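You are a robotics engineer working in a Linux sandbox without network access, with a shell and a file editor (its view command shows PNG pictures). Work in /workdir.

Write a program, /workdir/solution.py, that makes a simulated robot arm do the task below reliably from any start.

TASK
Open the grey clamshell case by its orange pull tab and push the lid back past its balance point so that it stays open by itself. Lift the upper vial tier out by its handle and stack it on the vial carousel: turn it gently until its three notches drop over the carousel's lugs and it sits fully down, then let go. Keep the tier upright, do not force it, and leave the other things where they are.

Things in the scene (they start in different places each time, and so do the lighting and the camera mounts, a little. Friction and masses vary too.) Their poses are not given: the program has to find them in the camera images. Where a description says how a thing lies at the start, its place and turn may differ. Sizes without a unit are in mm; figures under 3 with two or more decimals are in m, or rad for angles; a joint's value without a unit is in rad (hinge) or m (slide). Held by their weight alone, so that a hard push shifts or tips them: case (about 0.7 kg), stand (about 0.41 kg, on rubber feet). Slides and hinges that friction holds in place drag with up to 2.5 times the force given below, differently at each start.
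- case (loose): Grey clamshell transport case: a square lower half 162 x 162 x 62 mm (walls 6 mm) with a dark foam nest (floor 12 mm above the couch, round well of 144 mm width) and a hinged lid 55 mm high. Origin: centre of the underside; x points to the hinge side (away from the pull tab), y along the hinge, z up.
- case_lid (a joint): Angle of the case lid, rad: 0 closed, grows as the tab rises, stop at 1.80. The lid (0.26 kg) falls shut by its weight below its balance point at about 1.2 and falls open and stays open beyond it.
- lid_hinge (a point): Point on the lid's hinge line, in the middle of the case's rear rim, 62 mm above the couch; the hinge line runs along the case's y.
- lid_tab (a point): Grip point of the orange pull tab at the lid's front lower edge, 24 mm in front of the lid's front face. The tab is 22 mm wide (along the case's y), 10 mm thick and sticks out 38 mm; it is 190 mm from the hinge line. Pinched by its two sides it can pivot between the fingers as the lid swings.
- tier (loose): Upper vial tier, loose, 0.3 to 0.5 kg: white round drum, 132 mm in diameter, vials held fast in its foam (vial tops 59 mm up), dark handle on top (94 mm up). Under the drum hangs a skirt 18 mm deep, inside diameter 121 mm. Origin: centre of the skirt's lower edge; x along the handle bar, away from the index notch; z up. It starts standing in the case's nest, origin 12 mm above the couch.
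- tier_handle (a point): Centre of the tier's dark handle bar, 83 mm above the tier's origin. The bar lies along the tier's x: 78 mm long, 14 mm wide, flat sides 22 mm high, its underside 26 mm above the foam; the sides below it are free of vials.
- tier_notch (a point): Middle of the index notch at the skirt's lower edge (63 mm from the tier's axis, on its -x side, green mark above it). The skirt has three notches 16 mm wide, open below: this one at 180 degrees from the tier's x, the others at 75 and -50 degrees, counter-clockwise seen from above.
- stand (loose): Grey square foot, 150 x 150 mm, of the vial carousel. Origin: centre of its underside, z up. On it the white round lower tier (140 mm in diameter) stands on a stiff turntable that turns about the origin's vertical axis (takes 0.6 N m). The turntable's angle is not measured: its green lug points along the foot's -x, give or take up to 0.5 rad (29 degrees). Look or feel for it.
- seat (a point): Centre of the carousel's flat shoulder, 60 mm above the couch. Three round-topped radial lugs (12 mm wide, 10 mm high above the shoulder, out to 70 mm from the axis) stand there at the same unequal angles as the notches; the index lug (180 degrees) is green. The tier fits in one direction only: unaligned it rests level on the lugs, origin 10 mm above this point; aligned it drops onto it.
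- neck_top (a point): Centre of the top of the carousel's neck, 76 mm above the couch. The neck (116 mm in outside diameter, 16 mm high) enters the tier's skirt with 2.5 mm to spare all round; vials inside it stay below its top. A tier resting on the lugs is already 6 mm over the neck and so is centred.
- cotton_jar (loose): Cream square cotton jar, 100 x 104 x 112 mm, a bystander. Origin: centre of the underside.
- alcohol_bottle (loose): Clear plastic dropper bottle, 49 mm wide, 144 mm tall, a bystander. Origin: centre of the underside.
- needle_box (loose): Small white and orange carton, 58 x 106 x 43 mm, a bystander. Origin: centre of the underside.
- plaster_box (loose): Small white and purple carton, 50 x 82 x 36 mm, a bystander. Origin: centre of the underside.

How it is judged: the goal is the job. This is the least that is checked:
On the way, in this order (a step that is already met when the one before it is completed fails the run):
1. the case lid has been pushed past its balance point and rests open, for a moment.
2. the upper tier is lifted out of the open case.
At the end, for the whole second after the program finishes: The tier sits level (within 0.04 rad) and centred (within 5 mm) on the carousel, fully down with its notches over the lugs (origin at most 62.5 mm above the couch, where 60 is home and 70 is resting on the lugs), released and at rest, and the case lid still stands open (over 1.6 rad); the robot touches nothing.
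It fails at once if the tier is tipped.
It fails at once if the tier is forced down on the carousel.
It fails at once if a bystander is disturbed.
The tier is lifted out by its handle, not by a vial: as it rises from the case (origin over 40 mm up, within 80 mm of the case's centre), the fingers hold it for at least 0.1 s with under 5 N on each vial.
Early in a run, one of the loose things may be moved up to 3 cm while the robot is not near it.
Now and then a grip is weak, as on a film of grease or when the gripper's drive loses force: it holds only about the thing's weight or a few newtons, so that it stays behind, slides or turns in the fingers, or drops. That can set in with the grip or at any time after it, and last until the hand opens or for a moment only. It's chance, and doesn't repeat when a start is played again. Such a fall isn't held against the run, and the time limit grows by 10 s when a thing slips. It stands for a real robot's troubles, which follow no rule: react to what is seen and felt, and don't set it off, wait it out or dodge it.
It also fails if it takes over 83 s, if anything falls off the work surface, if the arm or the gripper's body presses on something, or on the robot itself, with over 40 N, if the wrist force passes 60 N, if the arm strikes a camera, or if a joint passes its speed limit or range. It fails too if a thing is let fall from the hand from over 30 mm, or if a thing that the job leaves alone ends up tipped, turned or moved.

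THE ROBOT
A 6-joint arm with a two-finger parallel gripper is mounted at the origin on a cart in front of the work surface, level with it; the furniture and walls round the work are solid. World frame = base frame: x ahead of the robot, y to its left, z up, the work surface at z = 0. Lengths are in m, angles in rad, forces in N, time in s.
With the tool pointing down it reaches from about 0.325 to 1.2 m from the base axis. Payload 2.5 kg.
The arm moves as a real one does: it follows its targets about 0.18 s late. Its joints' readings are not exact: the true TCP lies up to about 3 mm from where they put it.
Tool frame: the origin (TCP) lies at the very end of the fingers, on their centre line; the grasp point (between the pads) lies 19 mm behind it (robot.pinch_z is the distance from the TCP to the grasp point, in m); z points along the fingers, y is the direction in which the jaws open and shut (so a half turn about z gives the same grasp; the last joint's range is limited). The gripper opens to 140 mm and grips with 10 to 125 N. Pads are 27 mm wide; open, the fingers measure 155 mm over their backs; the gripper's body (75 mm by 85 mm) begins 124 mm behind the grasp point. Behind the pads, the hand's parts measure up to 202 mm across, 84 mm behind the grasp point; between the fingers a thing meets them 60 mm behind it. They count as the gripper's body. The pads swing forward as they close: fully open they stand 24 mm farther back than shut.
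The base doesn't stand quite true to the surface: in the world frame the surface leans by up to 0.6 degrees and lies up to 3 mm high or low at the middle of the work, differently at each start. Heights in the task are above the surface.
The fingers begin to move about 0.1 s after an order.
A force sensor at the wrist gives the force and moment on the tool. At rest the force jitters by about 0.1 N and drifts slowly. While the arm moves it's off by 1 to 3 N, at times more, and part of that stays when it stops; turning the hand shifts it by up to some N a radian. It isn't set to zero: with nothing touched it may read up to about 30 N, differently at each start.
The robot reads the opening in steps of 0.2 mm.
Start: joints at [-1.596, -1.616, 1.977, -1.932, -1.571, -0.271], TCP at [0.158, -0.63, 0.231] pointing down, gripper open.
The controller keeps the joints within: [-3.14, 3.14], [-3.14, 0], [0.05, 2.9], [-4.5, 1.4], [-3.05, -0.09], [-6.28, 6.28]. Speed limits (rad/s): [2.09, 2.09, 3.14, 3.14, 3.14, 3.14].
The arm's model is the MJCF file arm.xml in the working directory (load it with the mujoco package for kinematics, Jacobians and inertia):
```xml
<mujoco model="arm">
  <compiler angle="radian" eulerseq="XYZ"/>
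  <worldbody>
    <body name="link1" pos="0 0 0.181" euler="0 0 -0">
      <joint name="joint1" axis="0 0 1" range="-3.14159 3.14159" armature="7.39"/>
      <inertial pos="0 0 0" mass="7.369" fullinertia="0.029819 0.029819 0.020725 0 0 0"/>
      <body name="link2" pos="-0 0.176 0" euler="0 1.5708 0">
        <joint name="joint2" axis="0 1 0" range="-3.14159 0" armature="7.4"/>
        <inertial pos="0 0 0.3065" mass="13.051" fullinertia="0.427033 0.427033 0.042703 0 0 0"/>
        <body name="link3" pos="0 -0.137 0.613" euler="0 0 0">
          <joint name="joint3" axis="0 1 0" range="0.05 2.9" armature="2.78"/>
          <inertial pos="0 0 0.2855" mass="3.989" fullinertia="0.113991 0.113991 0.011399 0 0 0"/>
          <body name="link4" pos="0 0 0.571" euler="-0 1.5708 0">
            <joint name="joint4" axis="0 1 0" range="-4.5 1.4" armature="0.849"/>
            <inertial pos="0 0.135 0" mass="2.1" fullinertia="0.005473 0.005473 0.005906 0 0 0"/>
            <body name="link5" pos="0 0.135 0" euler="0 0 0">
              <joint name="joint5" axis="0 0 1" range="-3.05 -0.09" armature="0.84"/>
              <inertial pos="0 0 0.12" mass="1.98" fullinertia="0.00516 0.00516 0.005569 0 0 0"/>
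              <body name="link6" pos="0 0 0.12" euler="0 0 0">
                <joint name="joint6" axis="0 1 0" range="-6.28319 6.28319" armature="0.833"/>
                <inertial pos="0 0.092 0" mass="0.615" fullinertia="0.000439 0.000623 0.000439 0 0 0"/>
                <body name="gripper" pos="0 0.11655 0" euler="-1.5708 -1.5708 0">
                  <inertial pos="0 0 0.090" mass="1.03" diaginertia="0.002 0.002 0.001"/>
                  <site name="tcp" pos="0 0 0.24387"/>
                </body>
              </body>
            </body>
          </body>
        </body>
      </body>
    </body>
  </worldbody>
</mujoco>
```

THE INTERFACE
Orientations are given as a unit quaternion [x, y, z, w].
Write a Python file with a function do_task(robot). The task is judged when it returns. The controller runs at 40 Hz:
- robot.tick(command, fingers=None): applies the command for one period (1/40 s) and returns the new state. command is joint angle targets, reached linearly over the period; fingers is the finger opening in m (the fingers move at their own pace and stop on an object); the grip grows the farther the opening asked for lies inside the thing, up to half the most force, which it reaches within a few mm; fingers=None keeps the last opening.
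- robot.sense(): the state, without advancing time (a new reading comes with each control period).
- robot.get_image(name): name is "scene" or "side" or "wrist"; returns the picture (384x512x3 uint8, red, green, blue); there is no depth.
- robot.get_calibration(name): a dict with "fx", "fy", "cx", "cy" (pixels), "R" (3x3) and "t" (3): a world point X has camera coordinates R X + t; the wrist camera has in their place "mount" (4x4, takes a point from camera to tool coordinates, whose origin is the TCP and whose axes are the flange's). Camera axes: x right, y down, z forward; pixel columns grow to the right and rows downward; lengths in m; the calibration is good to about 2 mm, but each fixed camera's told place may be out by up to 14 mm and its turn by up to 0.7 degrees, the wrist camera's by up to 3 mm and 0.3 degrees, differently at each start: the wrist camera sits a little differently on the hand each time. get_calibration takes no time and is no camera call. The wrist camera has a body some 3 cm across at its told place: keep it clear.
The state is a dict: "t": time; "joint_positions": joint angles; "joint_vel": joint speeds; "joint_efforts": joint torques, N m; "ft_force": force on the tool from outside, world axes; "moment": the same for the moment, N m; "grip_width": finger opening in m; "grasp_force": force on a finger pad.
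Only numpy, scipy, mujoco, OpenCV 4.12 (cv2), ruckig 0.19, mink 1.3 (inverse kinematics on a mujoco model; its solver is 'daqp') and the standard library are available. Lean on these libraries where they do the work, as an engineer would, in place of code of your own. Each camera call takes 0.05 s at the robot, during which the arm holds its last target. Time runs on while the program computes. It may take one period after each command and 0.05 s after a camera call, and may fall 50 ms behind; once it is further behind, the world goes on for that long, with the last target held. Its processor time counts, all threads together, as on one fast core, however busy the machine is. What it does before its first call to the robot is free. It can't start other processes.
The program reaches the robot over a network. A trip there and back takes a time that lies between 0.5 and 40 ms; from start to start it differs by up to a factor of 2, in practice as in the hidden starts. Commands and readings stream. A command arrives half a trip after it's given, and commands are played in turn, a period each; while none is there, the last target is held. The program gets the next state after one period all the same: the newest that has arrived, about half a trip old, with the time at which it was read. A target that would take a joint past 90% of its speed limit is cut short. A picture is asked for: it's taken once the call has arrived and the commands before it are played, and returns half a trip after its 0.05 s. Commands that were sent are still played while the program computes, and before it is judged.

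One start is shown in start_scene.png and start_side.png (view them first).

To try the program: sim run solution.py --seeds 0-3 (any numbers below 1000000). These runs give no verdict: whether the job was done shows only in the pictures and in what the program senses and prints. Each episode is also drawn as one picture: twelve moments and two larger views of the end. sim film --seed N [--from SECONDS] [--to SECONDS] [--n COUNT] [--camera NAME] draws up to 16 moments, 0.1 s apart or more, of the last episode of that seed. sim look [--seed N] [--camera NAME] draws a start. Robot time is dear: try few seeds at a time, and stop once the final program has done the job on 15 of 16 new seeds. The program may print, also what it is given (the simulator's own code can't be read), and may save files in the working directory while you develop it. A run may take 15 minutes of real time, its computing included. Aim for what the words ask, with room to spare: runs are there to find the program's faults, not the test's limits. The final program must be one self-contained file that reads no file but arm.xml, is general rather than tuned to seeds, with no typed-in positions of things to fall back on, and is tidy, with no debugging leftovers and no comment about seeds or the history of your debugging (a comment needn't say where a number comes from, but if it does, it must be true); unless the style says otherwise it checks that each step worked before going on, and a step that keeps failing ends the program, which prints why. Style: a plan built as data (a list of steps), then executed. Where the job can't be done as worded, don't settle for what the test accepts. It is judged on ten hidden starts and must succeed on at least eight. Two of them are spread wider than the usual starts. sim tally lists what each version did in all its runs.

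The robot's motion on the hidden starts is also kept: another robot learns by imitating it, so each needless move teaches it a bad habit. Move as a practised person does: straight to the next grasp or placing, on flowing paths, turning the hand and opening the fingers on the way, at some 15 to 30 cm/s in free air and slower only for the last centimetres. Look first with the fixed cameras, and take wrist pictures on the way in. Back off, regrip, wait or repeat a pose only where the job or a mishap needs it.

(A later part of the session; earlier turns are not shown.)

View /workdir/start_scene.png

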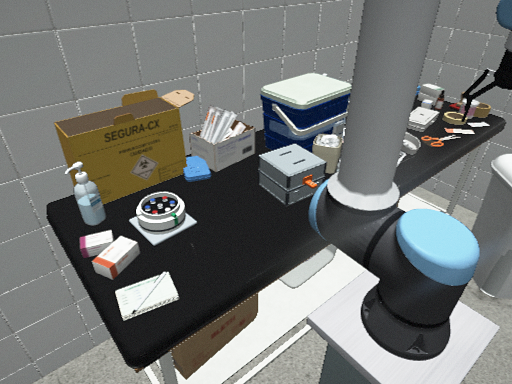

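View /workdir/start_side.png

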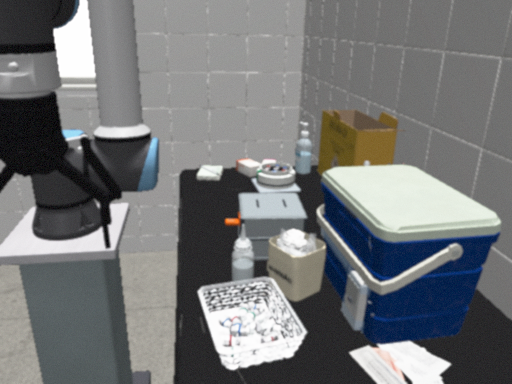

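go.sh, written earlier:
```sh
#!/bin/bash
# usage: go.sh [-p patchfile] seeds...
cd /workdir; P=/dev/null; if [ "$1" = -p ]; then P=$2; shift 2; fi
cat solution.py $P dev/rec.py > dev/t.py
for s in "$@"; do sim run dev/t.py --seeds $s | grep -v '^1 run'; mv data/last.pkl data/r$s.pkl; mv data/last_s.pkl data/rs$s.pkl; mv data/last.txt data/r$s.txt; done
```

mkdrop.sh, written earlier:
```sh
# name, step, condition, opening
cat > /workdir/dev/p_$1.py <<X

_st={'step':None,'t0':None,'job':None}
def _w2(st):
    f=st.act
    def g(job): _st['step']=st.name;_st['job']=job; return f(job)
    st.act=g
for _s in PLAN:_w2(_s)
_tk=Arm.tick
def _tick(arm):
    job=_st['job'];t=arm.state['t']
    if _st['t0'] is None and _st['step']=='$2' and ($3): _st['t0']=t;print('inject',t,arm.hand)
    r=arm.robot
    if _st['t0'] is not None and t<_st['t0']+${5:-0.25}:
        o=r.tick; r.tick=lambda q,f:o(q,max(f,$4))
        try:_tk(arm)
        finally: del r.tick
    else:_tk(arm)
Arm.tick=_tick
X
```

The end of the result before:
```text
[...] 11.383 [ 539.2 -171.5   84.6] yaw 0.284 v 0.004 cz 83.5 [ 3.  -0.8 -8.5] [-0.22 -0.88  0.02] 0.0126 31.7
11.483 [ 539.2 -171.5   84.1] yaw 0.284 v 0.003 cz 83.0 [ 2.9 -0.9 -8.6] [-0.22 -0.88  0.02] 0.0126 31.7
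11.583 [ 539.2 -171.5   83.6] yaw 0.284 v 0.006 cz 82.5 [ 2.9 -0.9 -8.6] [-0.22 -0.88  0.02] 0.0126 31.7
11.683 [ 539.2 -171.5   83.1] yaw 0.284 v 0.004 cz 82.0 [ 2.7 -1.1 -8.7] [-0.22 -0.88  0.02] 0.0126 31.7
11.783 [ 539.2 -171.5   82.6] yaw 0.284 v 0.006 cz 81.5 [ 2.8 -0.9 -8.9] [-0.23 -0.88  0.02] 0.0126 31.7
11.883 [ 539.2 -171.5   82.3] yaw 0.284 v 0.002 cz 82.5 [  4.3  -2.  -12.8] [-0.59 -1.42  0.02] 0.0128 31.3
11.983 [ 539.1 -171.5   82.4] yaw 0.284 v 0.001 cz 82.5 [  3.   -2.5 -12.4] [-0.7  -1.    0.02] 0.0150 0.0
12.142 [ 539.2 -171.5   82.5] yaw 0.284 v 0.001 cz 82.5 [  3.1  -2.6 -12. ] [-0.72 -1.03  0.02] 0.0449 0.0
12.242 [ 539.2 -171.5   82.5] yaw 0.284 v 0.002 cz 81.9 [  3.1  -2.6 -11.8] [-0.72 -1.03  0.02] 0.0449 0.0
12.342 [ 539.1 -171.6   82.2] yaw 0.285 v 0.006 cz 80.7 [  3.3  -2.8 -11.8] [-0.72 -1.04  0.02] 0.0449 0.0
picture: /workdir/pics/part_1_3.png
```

```bash
cd /workdir; cat > dev/a.py <<'E'
from c import *
import sys;sys.path.insert(0,'.')
from solution import *
from scipy.optimize import least_squares
for sd in range(18):
    S=pickle.load(open(f'data/rs{sd}.pkl','rb'));o=[]
    for j,name,pts,px,hand,vel,mount,K,ok,est in S:
        if name=='held' and len(pts)==3:
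            r=least_squares(lambda p:(project(K@(np.linalg.inv(mount)@frame(p))[:3],TIER_CAPS.points[1:4])-px).ravel(),pose(z=-.064));o.append(r.x*1000)
    print(sd,np.mean(o[:3],0).round(1),np.std(o[:3],0).round(1))
E
python dev/a.py
```

```text
0 [ -8.6  -1.4 -56.5   5.1 154.3 -27.2] [1.1 0.1 0.1 0.4 3.7 0.7]
1 [ -9.8  -0.7 -61.3   1.5 181.  -63.4] [ 2.6  1.9  0.5  3.7 54.4 36.4]
2 [ -9.2  -2.4 -58.    1.4 161.3 -45.1] [ 0.5  0.2  0.5  0.3 10.7  4.4]
3 [ -4.4  -0.9 -58.4   4.  108.8 -28.6] [ 1.2  0.2  0.7  0.3 22.   4.2]
4 [ -7.1  -2.  -56.5   5.  162.  -47.2] [0. 0. 0. 0. 0. 0.]
5 [ -6.3  -1.6 -61.1   1.1 100.4 -27.3] [0.3 0.  0.2 0.1 4.8 0.6]
6 [ -9.8  -2.5 -54.8   3.8 165.8 -41.3] [0.1 0.1 0.1 0.2 1.6 2.1]
7 [ -7.7  -1.4 -55.6   5.8 170.7 -51.5] [0.  0.  0.  0.1 0.4 0.3]
8 [ -7.3  -0.5 -57.8   0.9 120.1 -33.4] [0.1 0.  0.1 0.1 2.4 0.7]
9 [ -7.9  -3.8 -57.5   2.3 164.2 -53.4] [0.  0.  0.1 0.  0.6 0.7]
10 [ -6.3   1.8 -61.3   4.8  89.  -18.1] [0.5 0.1 0.3 0.1 9.8 1.2]
11 [ -6.3  -2.4 -60.4   2.7 109.6 -33.5] [ 0.9  0.2  0.6  0.3 16.3  3.8]
12 [ -6.6  -1.9 -54.6   1.2 163.7 -53.1] [0.3 0.2 0.3 0.2 6.6 3.3]
13 [ -6.6  -2.9 -59.1   2.  108.6 -30.9] [0.5 0.1 0.3 0.2 9.  2.4]
14 [ -6.7  -2.  -59.2   2.6 126.9 -34.3] [ 0.7  0.2  0.5  0.2 13.7  3.8]
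15 [ -8.8   0.6 -54.6   1.2 187.6 -57.3] [0.2 0.2 0.3 0.3 4.3 3.6]
16 [ -5.6  -1.4 -57.5   1.5 111.5 -40.2] [0.  0.1 0.1 0.1 0.5 0.7]
17 [ -5.3  -1.1 -57.    0.8 128.4 -40.2] [ 1.4  0.4  1.2  0.5 28.1  8.8]
```

```bash
cd /workdir; PYTHONPATH=dev python - <<'E'
from ed import Ed
def between(rep,a,b,new):
    i=rep.s.index(a);j=rep.s.index(b,i);rep.s=rep.s[:i]+new+rep.s[j:]
with Ed() as rep:
    between(rep,"    GRIPPED =","    CAGED =","""    # In the hand only three caps show, which do not tell tilt; a tier hanging by its handle stays level.
    GRIPPED = np.array([0.003, 0.0005, 0.003, 0.005, 0.001, 0.001])
    SLIPPED = np.array([0.008, 0.0003, 0.015, 0.003, 0.0, 0.0])
""")
    between(rep,"    def stop_short(self):","    def tick(self):",'''    def stop_short(self):
        """Stop where the hand is now: a brief order the other way brakes the lagging arm."""
        lag = difference(self.command, self.hand)
        here, guard = self.command - lag, self.guard
        self.base, self.strokes, self.guard = here - np.clip(0.6 * lag, -0.006, 0.006), [], None
        self.pause(2 * DT)
        self.base, self.guard = here, guard

''')
    rep("""        arm.stop_short()
        arm.base[2] += 0.001  # a brief order the other way brakes the lagging arm
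        arm.pause(2 * DT)
        arm.base[2] -= 0.001
""","        arm.stop_short()\n")
    rep("                arm.base[2] += 0.003\n","")
    rep("""    @property
    def wrench(self):""","""    @property
    def grip(self):
        return self.state["grasp_force"]

    @property
    def wrench(self):""")
    between(rep,"    def guard_grip(","    def guard_bumps",'''    def guard_grip(self, clamp, what):
        """From now on, break off when the fingers close on nothing."""
        arm = self.arm
        arm.guard = lambda: require(arm.grip > NO_GRIP or arm.state["grip_width"] > clamp + 0.002,
                                    f"the {what} slipped out")

    def slide_sensor(self):
        """A test for the tier having slid since now: that shows as a change of the force on the pads."""
        arm, forces = self.arm, [self.arm.grip]

        def sliding():
            forces.append(arm.grip)
            return min(forces) <= 0.92 * max(forces)
        return sliding

    def guard_slide(self):
        """From now on, break off when the tier slides in the fingers."""
        sliding = self.slide_sensor()
        self.arm.guard = lambda: require(not sliding(), "the tier slid in the fingers")

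    def find_in_hand(self):
        """After a slide: wait until the grip is steady and see how the tier hangs. False if it is gone."""
        arm = self.arm
        for _ in range(4):
            if not arm.wait(self.slide_sensor(), 0.15) or arm.grip <= NO_GRIP:
                break
            arm.pause(0.1)
        self.known.loosen("held", Tracker.SLIPPED)
        return arm.grip > NO_GRIP and "held" in self.see("held")[1]

''')
    rep.s=rep.s.replace('arm.state["grasp_force"]','arm.grip')
    between(rep,"    firm = arm.wait(","def lift_tier",'''    firm = arm.wait(lambda: arm.grip > FIRM_GRIP and arm.state["grip_width"] < HANDLE_WIDTH, 0.6)
    arm.pause(2 * DT)
    job.known.set("held", pose(z=-HANDLE_GRIP), Tracker.GRIPPED)
    require(firm, "the fingers have no firm hold of the handle")


''')
    rep('    job.guard_grip(HANDLE_CLAMP, "tier", share=0.82)\n','    job.guard_slide()\n')
    rep('"the tier is sliding out of the fingers"','"the tier hangs too low in the fingers"')
    rep("turning its notches to the lugs, and down to the neck.","turning its notches to the lugs.")
    rep('''    require("held" in job.see("held")[1], "the tier is not seen in the hand")
    arm.glide(job.hand_at_seat(NECK_HEIGHT + 0.004), speed=0.08, accel=0.4)
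    arm.run()
''','''

def approach_neck(job):
    """See once more how the tier hangs, and bring its skirt down to just above the neck."""
    job.guard_slide()
    require("held" in job.see("held")[1], "the tier is not seen in the hand")
    job.arm.glide(job.hand_at_seat(NECK_HEIGHT + 0.004), speed=0.07, accel=0.4)
    job.arm.run()
''')
    between(rep,'''    if arm.grip > NO_GRIP and "held" in job.see("held")[1]:
        rest''','''    job.open_fingers(HANDLE_OPENING)
    known.loosen("tier"''','''    arm.stop_short()
    if job.find_in_hand():
        rest = known["tier"][2] - known["held"][2]  # the hand's height with the tier back down
        if arm.goal[2] > rest + 0.004:
            arm.shift(pose(z=min(rest + 0.006 - arm.goal[2], 0)), speed=0.06, accel=0.4)
            arm.run(until=job.slide_sensor())
            arm.stop_short()
            job.feel_down(rest)
''')
    rep("def look_at_carousel(job):",'''def steady_tier(job):
    """The tier slid on the way down to the neck: stop sinking, see how it hangs and centre it."""
    arm = job.arm
    arm.stop_short()
    if not job.find_in_hand():
        return find_tier_again(job)
    clear = job.hand_at_seat(NECK_HEIGHT + 0.003)
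    if np.linalg.norm((clear - arm.goal)[:2]) > 0.002:
        arm.shift(pose(z=max(clear[2] - arm.goal[2], 0)), accel=0.2)
        arm.run(early=0.1)
        arm.aim(clear)
        arm.arrive()
    return "lower tier"


def look_at_carousel(job):''')
    rep('''    Step("lower tier"''','''    Step("approach neck", approach_neck, steady_tier),
    Step("lower tier"''')
    rep('''    known.set("tier", job.held_tier(), Tracker.STANDING)''','''    known.set("tier", job.held_tier() * LEVEL, Tracker.STANDING)''')
    rep('known["tier"] * [1, 1, 1, 1, 0, 0]','known["tier"] * LEVEL')
    rep("SENSOR_HEIGHT =","LEVEL = np.array([1, 1, 1, 1, 0, 0])  # masks a pose's tilt\nSENSOR_HEIGHT =")
    rep('''            job.arm.guard = None
            job.arm.stop()
''','''            job.arm.guard = None
''')
    rep('''    job.open_fingers(TAB_OPENING)
    known.loosen("case"''','''    arm.stop()
    job.open_fingers(TAB_OPENING)
    known.loosen("case"''')
    rep('''    job.open_fingers(HANDLE_OPENING)
    guess =''','''    arm.stop()
    job.open_fingers(HANDLE_OPENING)
    guess =''')
    rep('''        return find_tier_again(job)
    find_with_fixed''','''        return find_tier_again(job)
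    arm.stop()
    find_with_fixed''')
E
bash dev/mkdrop.sh t3 'carry tier' 'np.linalg.norm((arm.hand-job.known["stand"])[:2])<0.06' 0.02 0.1
bash dev/mkdrop.sh t5 'approach neck' 'arm.command[2]<0.167' 0.0145 0.05
bash dev/mkdrop.sh t4 'lift tier' 'arm.hand[2]>0.09' 0.0145 0.05
dev/go.sh -p dev/p_t3.py 3; dev/go.sh -p dev/p_t4.py 4; dev/go.sh -p dev/p_t5.py 5;for s in 3 4 5; do echo == $s; sed -n '/lift tier/,$p' data/r$s.txt|cut -c1-85; done
```

```text
seed 3: ran (16.45 s)
  peaks (forces smoothed over 0.04 s; joint_speed as a share of its limit): {'wrist_N': 11.35, 'joint_speed': 0.33}
  printed:
    Done: the tier is seen 1.2 mm off centre, -0.9 mm above the seat
seed 3 drawn, picture: /workdir/pics/film_43_3.png
seed 4: ran (20.58 s)
  peaks (forces smoothed over 0.04 s; joint_speed as a share of its limit): {'wrist_N': 10.57, 'joint_speed': 0.37}
  printed:
    inject 10.45 [ 0.5872  0.171   0.0918 -0.2608  0.0005 -0.0012]
    10.6 s, lift tier: the tier slid in the fingers
    Done: the tier is seen 0.9 mm off centre, -0.7 mm above the seat
seed 4 drawn, picture: /workdir/pics/film_44_4.png
seed 5: ran (17.56 s)
  peaks (forces smoothed over 0.04 s; joint_speed as a share of its limit): {'wrist_N': 10.98, 'joint_speed': 0.31}
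  printed:
    inject 11.55 [ 0.5068  0.1812  0.1681  0.2253 -0.0024  0.0037]
    11.7 s, approach neck: the tier slid in the fingers
    Done: the tier is seen 1.3 mm off centre, -0.5 mm above the seat
seed 5 drawn, picture: /workdir/pics/film_45_5.png
== 3
lift tier t=9.18
  im7 t=9.93 held  n=3 ok=1 [  0.4   0.1 -62.4   1.4   0.   -0.1] cam [ 0.6  0.5  0.7
carry tier t=9.93
  im8 t=10.41 held  n=3 ok=1 [  0.4   0.1 -62.5   1.4   0.1  -0.1] cam [ 0.6  0.6  0.
  im8 t=10.41 stand n=3 ok=1 [600.1 205.    1.3 -83.   -7.7   1.9] cam [ 0.6  0.6  0.
  im9 t=10.66 held  n=3 ok=1 [  0.4   0.1 -62.5   1.4   0.1  -0.2] cam [ 0.6  0.6  0.
  im9 t=10.66 stand n=5 ok=1 [600.2 205.    1.5 -83.4  -8.3   2.6] cam [ 0.7  0.7  0.
  im10 t=10.92 held  n=3 ok=1 [  0.4   0.1 -62.6   1.3   0.1  -0.2] cam [ 0.7  0.7  0
  im10 t=10.92 stand n=4 ok=1 [600.3 205.    1.4 -83.2  -8.3   2.4] cam [ 0.6  0.7  0
approach neck t=11.12
  im11 t=11.19 held  n=3 ok=1 [  0.4   0.1 -62.6   1.2   0.2  -0.3] cam [ 0.7  0.7  0
lower tier t=11.92
  im12 t=14.03 held  n=3 ok=1 [  0.4   0.1 -62.6   1.4   0.2  -0.3] cam [ 0.7  0.7  0
turn tier in t=14.03
let go t=14.03
  im13 t=15.15 tier  n=3 ok=1 [598.7 204.9  60.6 -81.4   0.6   0. ] cam [ 0.7  0.8  0
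== 4
lift tier t=9.95
  im7 t=10.96 held  n=3 ok=1 [ -0.1   0.  -68.7   2.8   0.   -0.1] cam [ 0.6  1.1  0.
  im8 t=12.73 tier  n=3 ok=1 [ 585.8  171.1   13.4 -257.9   -0.3   -1.7] cam [ 0.7  1
reach handle t=12.73
grip handle t=13.18
lift tier t=13.48
  im9 t=14.24 held  n=3 ok=1 [  0.1   0.  -63.9   2.    0.   -0.1] cam [ 0.8  1.2  1.
  im9 t=14.24 stand n=5 ok=1 [529.2 -17.7   1.6 127.5   1.8   0.7] cam [ 0.7  1.2  1.
carry tier t=14.24
  im10 t=14.72 held  n=3 ok=1 [  0.2   0.  -63.9   2.    0.1  -0.1] cam [ 0.7  1.2  1
  im10 t=14.72 stand n=5 ok=1 [529.2 -17.7   1.5 127.4   1.7   1. ] cam [ 0.7  1.2  1
  im11 t=15.00 held  n=3 ok=1 [  0.2   0.  -63.9   2.2   0.1  -0.2] cam [ 0.7  1.2  1
  im11 t=15.00 stand n=4 ok=1 [529.4 -17.8   1.6 127.4   1.6   0.9] cam [ 0.7  1.   1
approach neck t=15.20
  im12 t=15.28 held  n=3 ok=1 [  0.4   0.  -63.9   2.1   0.1  -0.3] cam [ 0.8  1.   1
lower tier t=16.00
  im13 t=18.16 held  n=3 ok=1 [  0.4   0.  -63.9   2.1   0.2  -0.4] cam [ 0.8  1.   1
turn tier in t=18.16
let go t=18.16
  im14 t=19.28 tier  n=3 ok=1 [528.8 -17.3  60.9 127.2   0.4  -1.5] cam [ 0.9  1.   0
== 5
lift tier t=9.07
  im7 t=9.82 held  n=3 ok=1 [  0.   -0.  -63.1  -0.1   0.   -0.1] cam [-0.1  0.9  0. 
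carry tier t=9.82
  im8 t=10.59 held  n=3 ok=1 [  0.   -0.  -63.1   0.    0.1  -0.1] cam [-0.   1.   0.
  im8 t=10.59 stand n=5 ok=1 [502.5 197.7   0.6 244.5  -2.7   2.9] cam [-0.   0.9  0.
  im9 t=10.85 held  n=3 ok=1 [ -0.1  -0.  -63.1   0.2   0.1  -0.1] cam [ 0.   1.   0.
  im9 t=10.85 stand n=5 ok=1 [502.7 197.6   0.9 244.3  -3.2   3.5] cam [ 0.   0.9  0.
  im10 t=11.11 held  n=3 ok=1 [  0.   -0.  -63.1   0.2   0.2  -0.2] cam [ 0.1  0.9  0
  im10 t=11.11 stand n=4 ok=1 [502.8 197.7   0.6 244.6  -3.    3.3] cam [-0.   1.   0
approach neck t=11.31
  im11 t=11.40 held  n=3 ok=1 [  0.   -0.  -63.1   0.1   0.2  -0.2] cam [ 0.   1.   0
  im12 t=12.06 held  n=3 ok=1 [  0.3   0.1 -81.3   0.9   0.2  -0.3] cam [ 0.   1.   0
lower tier t=12.63
  im13 t=15.12 held  n=3 ok=1 [  0.2   0.1 -81.3   0.9   0.3  -0.3] cam [ 0.   1.1  0
turn tier in t=15.12
let go t=15.12
  im14 t=16.26 tier  n=3 ok=1 [501.5 197.6  60.1 243.7   0.5  -0.5] cam [ 0.1  1.1 -0
```

```bash
cd /workdir; bash dev/mkdrop.sh t3 'approach neck' 'True' 0.02 0.12
bash dev/mkdrop.sh t6 'carry tier' 'np.linalg.norm((arm.hand-job.known["tier"])[:2])>0.008' 0.02 0.12
bash dev/mkdrop.sh t7 'carry tier' 'np.linalg.norm((arm.hand-job.known["stand"])[:2])<0.10' 0.02 0.12
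dev/go.sh -p dev/p_t3.py 3; dev/go.sh -p dev/p_t6.py 7; dev/go.sh -p dev/p_t7.py 10;for s in 3 7 10; do echo == $s; sed -n '/carry tier/,$p' data/r$s.txt|cut -c1-85; done
```

```text
seed 3: ran (28.57 s, 0.05 s of it while the program computed)
  peaks (forces smoothed over 0.04 s; joint_speed as a share of its limit): {'wrist_N': 12.94, 'joint_speed': 0.33}
  printed:
    inject 11.1167 [ 0.598   0.1459  0.1691 -0.0668 -0.0063  0.002 ]
    11.2 s, approach neck: the tier slid in the fingers
    15.6 s, lift tier: the tier is not seen in the hand
    17.9 s, lift tier: the tier is not seen in the hand
    22.9 s, lift tier: the tier is not seen in the hand
    24.9 s, grip handle: the fingers have no firm hold of the handle
    Giving up at 'grip handle': the tier is nowhere to be seen standing
seed 3 drawn, picture: /workdir/pics/film_46_3.png
seed 7: ran (13.67 s)
  peaks (forces smoothed over 0.04 s; joint_speed as a share of its limit): {'wrist_N': 11.57, 'joint_speed': 0.33}
  printed:
    inject 10.0583 [ 0.5556 -0.1262  0.1673 -0.2849 -0.0019 -0.0001]
    10.4 s, carry tier: the tier slipped out
    Giving up at 'carry tier': the tier is nowhere to be seen standing
seed 7 drawn, picture: /workdir/pics/film_47_7.png
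seed 10: ran (14.71 s)
  peaks (forces smoothed over 0.04 s; joint_speed as a share of its limit): {'wrist_N': 12.31, 'joint_speed': 0.36}
  printed:
    inject 11.0583 [0.5659 0.1223 0.1697 0.0846 0.0012 0.0005]
    11.2 s, approach neck: the tier slid in the fingers
    Giving up at 'approach neck': the tier is nowhere to be seen standing
seed 10 drawn, picture: /workdir/pics/film_48_10.png
== 3
carry tier t=9.93
  im8 t=10.41 held  n=3 ok=1 [  0.4   0.1 -62.5   1.4   0.1  -0.1] cam [ 0.6  0.6  0.
  im8 t=10.41 stand n=3 ok=1 [600.1 205.    1.3 -83.   -7.7   1.9] cam [ 0.6  0.6  0.
  im9 t=10.66 held  n=3 ok=1 [  0.4   0.1 -62.5   1.4   0.1  -0.2] cam [ 0.6  0.6  0.
  im9 t=10.66 stand n=5 ok=1 [600.2 205.    1.5 -83.4  -8.3   2.6] cam [ 0.7  0.7  0.
  im10 t=10.92 held  n=3 ok=1 [  0.4   0.1 -62.6   1.3   0.1  -0.2] cam [ 0.7  0.7  0
  im10 t=10.92 stand n=4 ok=1 [600.3 205.    1.4 -83.2  -8.3   2.4] cam [ 0.6  0.7  0
approach neck t=11.12
  im11 t=11.19 held  n=3 ok=1 [  0.4   0.1 -62.6   1.2   0.2  -0.3] cam [ 0.7  0.7  0
  im12 t=12.38 tier  n=5 ok=1 [604.  181.9  72.6 -52.6  46.1 413.1] cam [ 0.6  0.7  0
reach handle t=13.05
  im13 t=13.85 tier  n=3 ok=1 [603.4 181.6  73.4 -52.5  53.7 408. ] cam [ 0.7  0.6  0
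grip handle t=14.68
lift tier t=14.97
  im16 t=16.13 tier  n=3 ok=1 [603.3 182.5  73.8 -54.3  57.1 401.5] cam [ 0.9  0.3 -0
reach handle t=16.13
grip handle t=16.93
lift tier t=17.23
  im19 t=18.40 tier  n=3 ok=0 [603.3 182.5  73.8 -54.3  57.1 401.5] cam [ 0.9  0.3 -0
  im20 t=19.43 tier  n=5 ok=1 [ 605.7  172.3   68.4 -131.6  142.5  431.1] cam [ 0.9  
reach handle t=20.23
  im21 t=21.08 tier  n=3 ok=1 [ 607.8  172.5   70.5 -133.1  117.5  438.5] cam [ 0.9  
grip handle t=21.91
lift tier t=22.21
  im24 t=23.39 tier  n=3 ok=1 [ 607.9  172.9   70.4 -135.6  116.7  435.6] cam [ 0.9  
reach handle t=23.39
grip handle t=24.22
== 7
carry tier t=9.66
  im8 t=10.06 held  n=3 ok=1 [  1.1   0.1 -62.9   2.3   0.1  -0.1] cam [ 1.7  0.3  1.
  im8 t=10.06 stand n=5 ok=1 [532.9 111.3   2.8 106.9  -5.2   3. ] cam [ 1.6  0.2  1.
  im9 t=10.33 held  n=4 ok=0 [  1.2   0.1 -62.9   2.2   0.1  -0.1] cam [ 1.6  0.2  1.
  im9 t=10.33 stand n=5 ok=1 [533.  111.3   3.  106.6  -5.4   3.2] cam [ 1.7  0.2  1.
== 10
carry tier t=10.13
  im8 t=10.74 held  n=3 ok=1 [ -0.2   0.1 -63.8   2.4   0.1  -0.1] cam [2.5 0.2 0.5 0
  im8 t=10.74 stand n=5 ok=1 [564.7 218.8   1.5 162.5   0.6   2.7] cam [2.5 0.  0.5 0
  im9 t=10.98 held  n=3 ok=1 [ -0.1   0.1 -63.8   2.5   0.1  -0.2] cam [2.5 0.  0.5 0
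  im9 t=10.98 stand n=4 ok=1 [564.6 218.9   1.7 162.4   0.5   3.2] cam [2.6 0.2 0.6 0
approach neck t=11.21
```

```bash
cd /workdir; python - <<'E'
import pickle,cv2,numpy as np
L=[]
for s,js in ((3,(12,13,14,15)),(7,(9,10,11,11)),(10,(10,11,12,12))):
    log,ims=pickle.load(open(f'data/r{s}.pkl','rb'));L.append(np.hstack([ims[min(j,len(ims)-1)][1][...,::-1] for j in js]))
cv2.imwrite('m.png',np.vstack(L))
E
python dev/tr.py 3 14.6 16.2 3
```

View /workdir/m.png

```text
14.600 [605.2 156.  139.5] yaw -0.053 v 0.060 cz 132.1 [0. 0. 0.] [0. 0. 0.] 0.0449 0.0
14.675 [605.2 156.1 136. ] yaw -0.053 v 0.035 cz 132.1 [ 0.1  0.1 -0.1] [ 0.01 -0.   -0.  ] 0.0449 0.0
14.750 [605.2 156.1 134.1] yaw -0.053 v 0.018 cz 132.1 [-0.   0.7  0.3] [ 0.02  0.   -0.  ] 0.0449 0.0
14.825 [605.2 156.1 133.1] yaw -0.053 v 0.009 cz 132.1 [0.1 0.1 0.4] [0.02 0.   0.  ] 0.0350 0.0
14.900 [605.2 156.1 132.6] yaw -0.053 v 0.009 cz 132.1 [0.1 7.2 7.2] [ 2.48  0.04 -0.08] 0.0165 2.3
14.975 [605.7 155.7 132.8] yaw -0.053 v 0.002 cz 132.1 [-3.7 -5.2 11. ] [-0.7   1.57  0.57] 0.0113 61.6
15.050 [605.7 155.7 132.7] yaw -0.053 v 0.002 cz 132.2 [-3.9 -5.4 11.7] [-0.6   1.67  0.6 ] 0.0113 61.6
15.125 [605.7 155.7 132.8] yaw -0.053 v 0.002 cz 133.5 [-3.6 -5.2 10.6] [-0.69  1.57  0.57] 0.0113 61.5
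15.200 [605.5 155.7 133.1] yaw -0.053 v 0.008 cz 136.8 [-1.8 -4.3  3.4] [-1.38  0.81  0.32] 0.0113 60.9
15.275 [605.1 155.8 134.2] yaw -0.053 v 0.027 cz 142.9 [-0.2  0.7 -4.3] [-0.54 -0.01  0.  ] 0.0113 60.8
15.350 [604.8 156.  137.3] yaw -0.053 v 0.058 cz 151.3 [ 0.4  0.4 -4.9] [-0.7  -0.06 -0.01] 0.0113 60.8
15.425 [604.8 156.1 142.6] yaw -0.052 v 0.084 cz 160.9 [ 0.5  0.2 -4.5] [-0.71 -0.08 -0.01] 0.0113 60.8
15.500 [604.9 156.  149.8] yaw -0.052 v 0.107 cz 170.8 [ 0.9  0.5 -4.3] [-0.68 -0.07 -0.01] 0.0113 60.8
15.575 [605.  156.  158.3] yaw -0.052 v 0.117 cz 182.6 [ 0.6 -0.1 -4.6] [-0.67 -0.1  -0.02] 0.0113 60.8
15.708 [605.9 155.9 170.6] yaw -0.052 v 0.012 cz 165.4 [ 2.1 -0.1 -0. ] [-0.38 -0.29 -0.12] 0.0113 60.9
15.783 [605.3 155.9 168.5] yaw -0.052 v 0.030 cz 165.4 [ 0.7  0.1 -4.3] [-0.67 -0.02  0.01] 0.0113 60.8
15.908 [604.8 156.  166.1] yaw -0.052 v 0.010 cz 165.4 [ 0.5  0.1 -3.9] [-0.66 -0.07 -0.01] 0.0113 60.8
15.983 [604.8 156.  165.6] yaw -0.052 v 0.004 cz 165.4 [ 0.7 -0.3 -3.5] [-0.65 -0.08 -0.  ] 0.0113 60.8
16.058 [604.9 156.  165.5] yaw -0.052 v 0.004 cz 165.4 [ 0.4 -0.1  0.7] [ 0.04 -0.02 -0.01] 0.0274 0.0
16.183 [605.1 156.  165.5] yaw -0.052 v 0.001 cz 165.4 [ 0.5 -0.2  0.7] [ 0.04 -0.01 -0.01] 0.0449 0.0
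```

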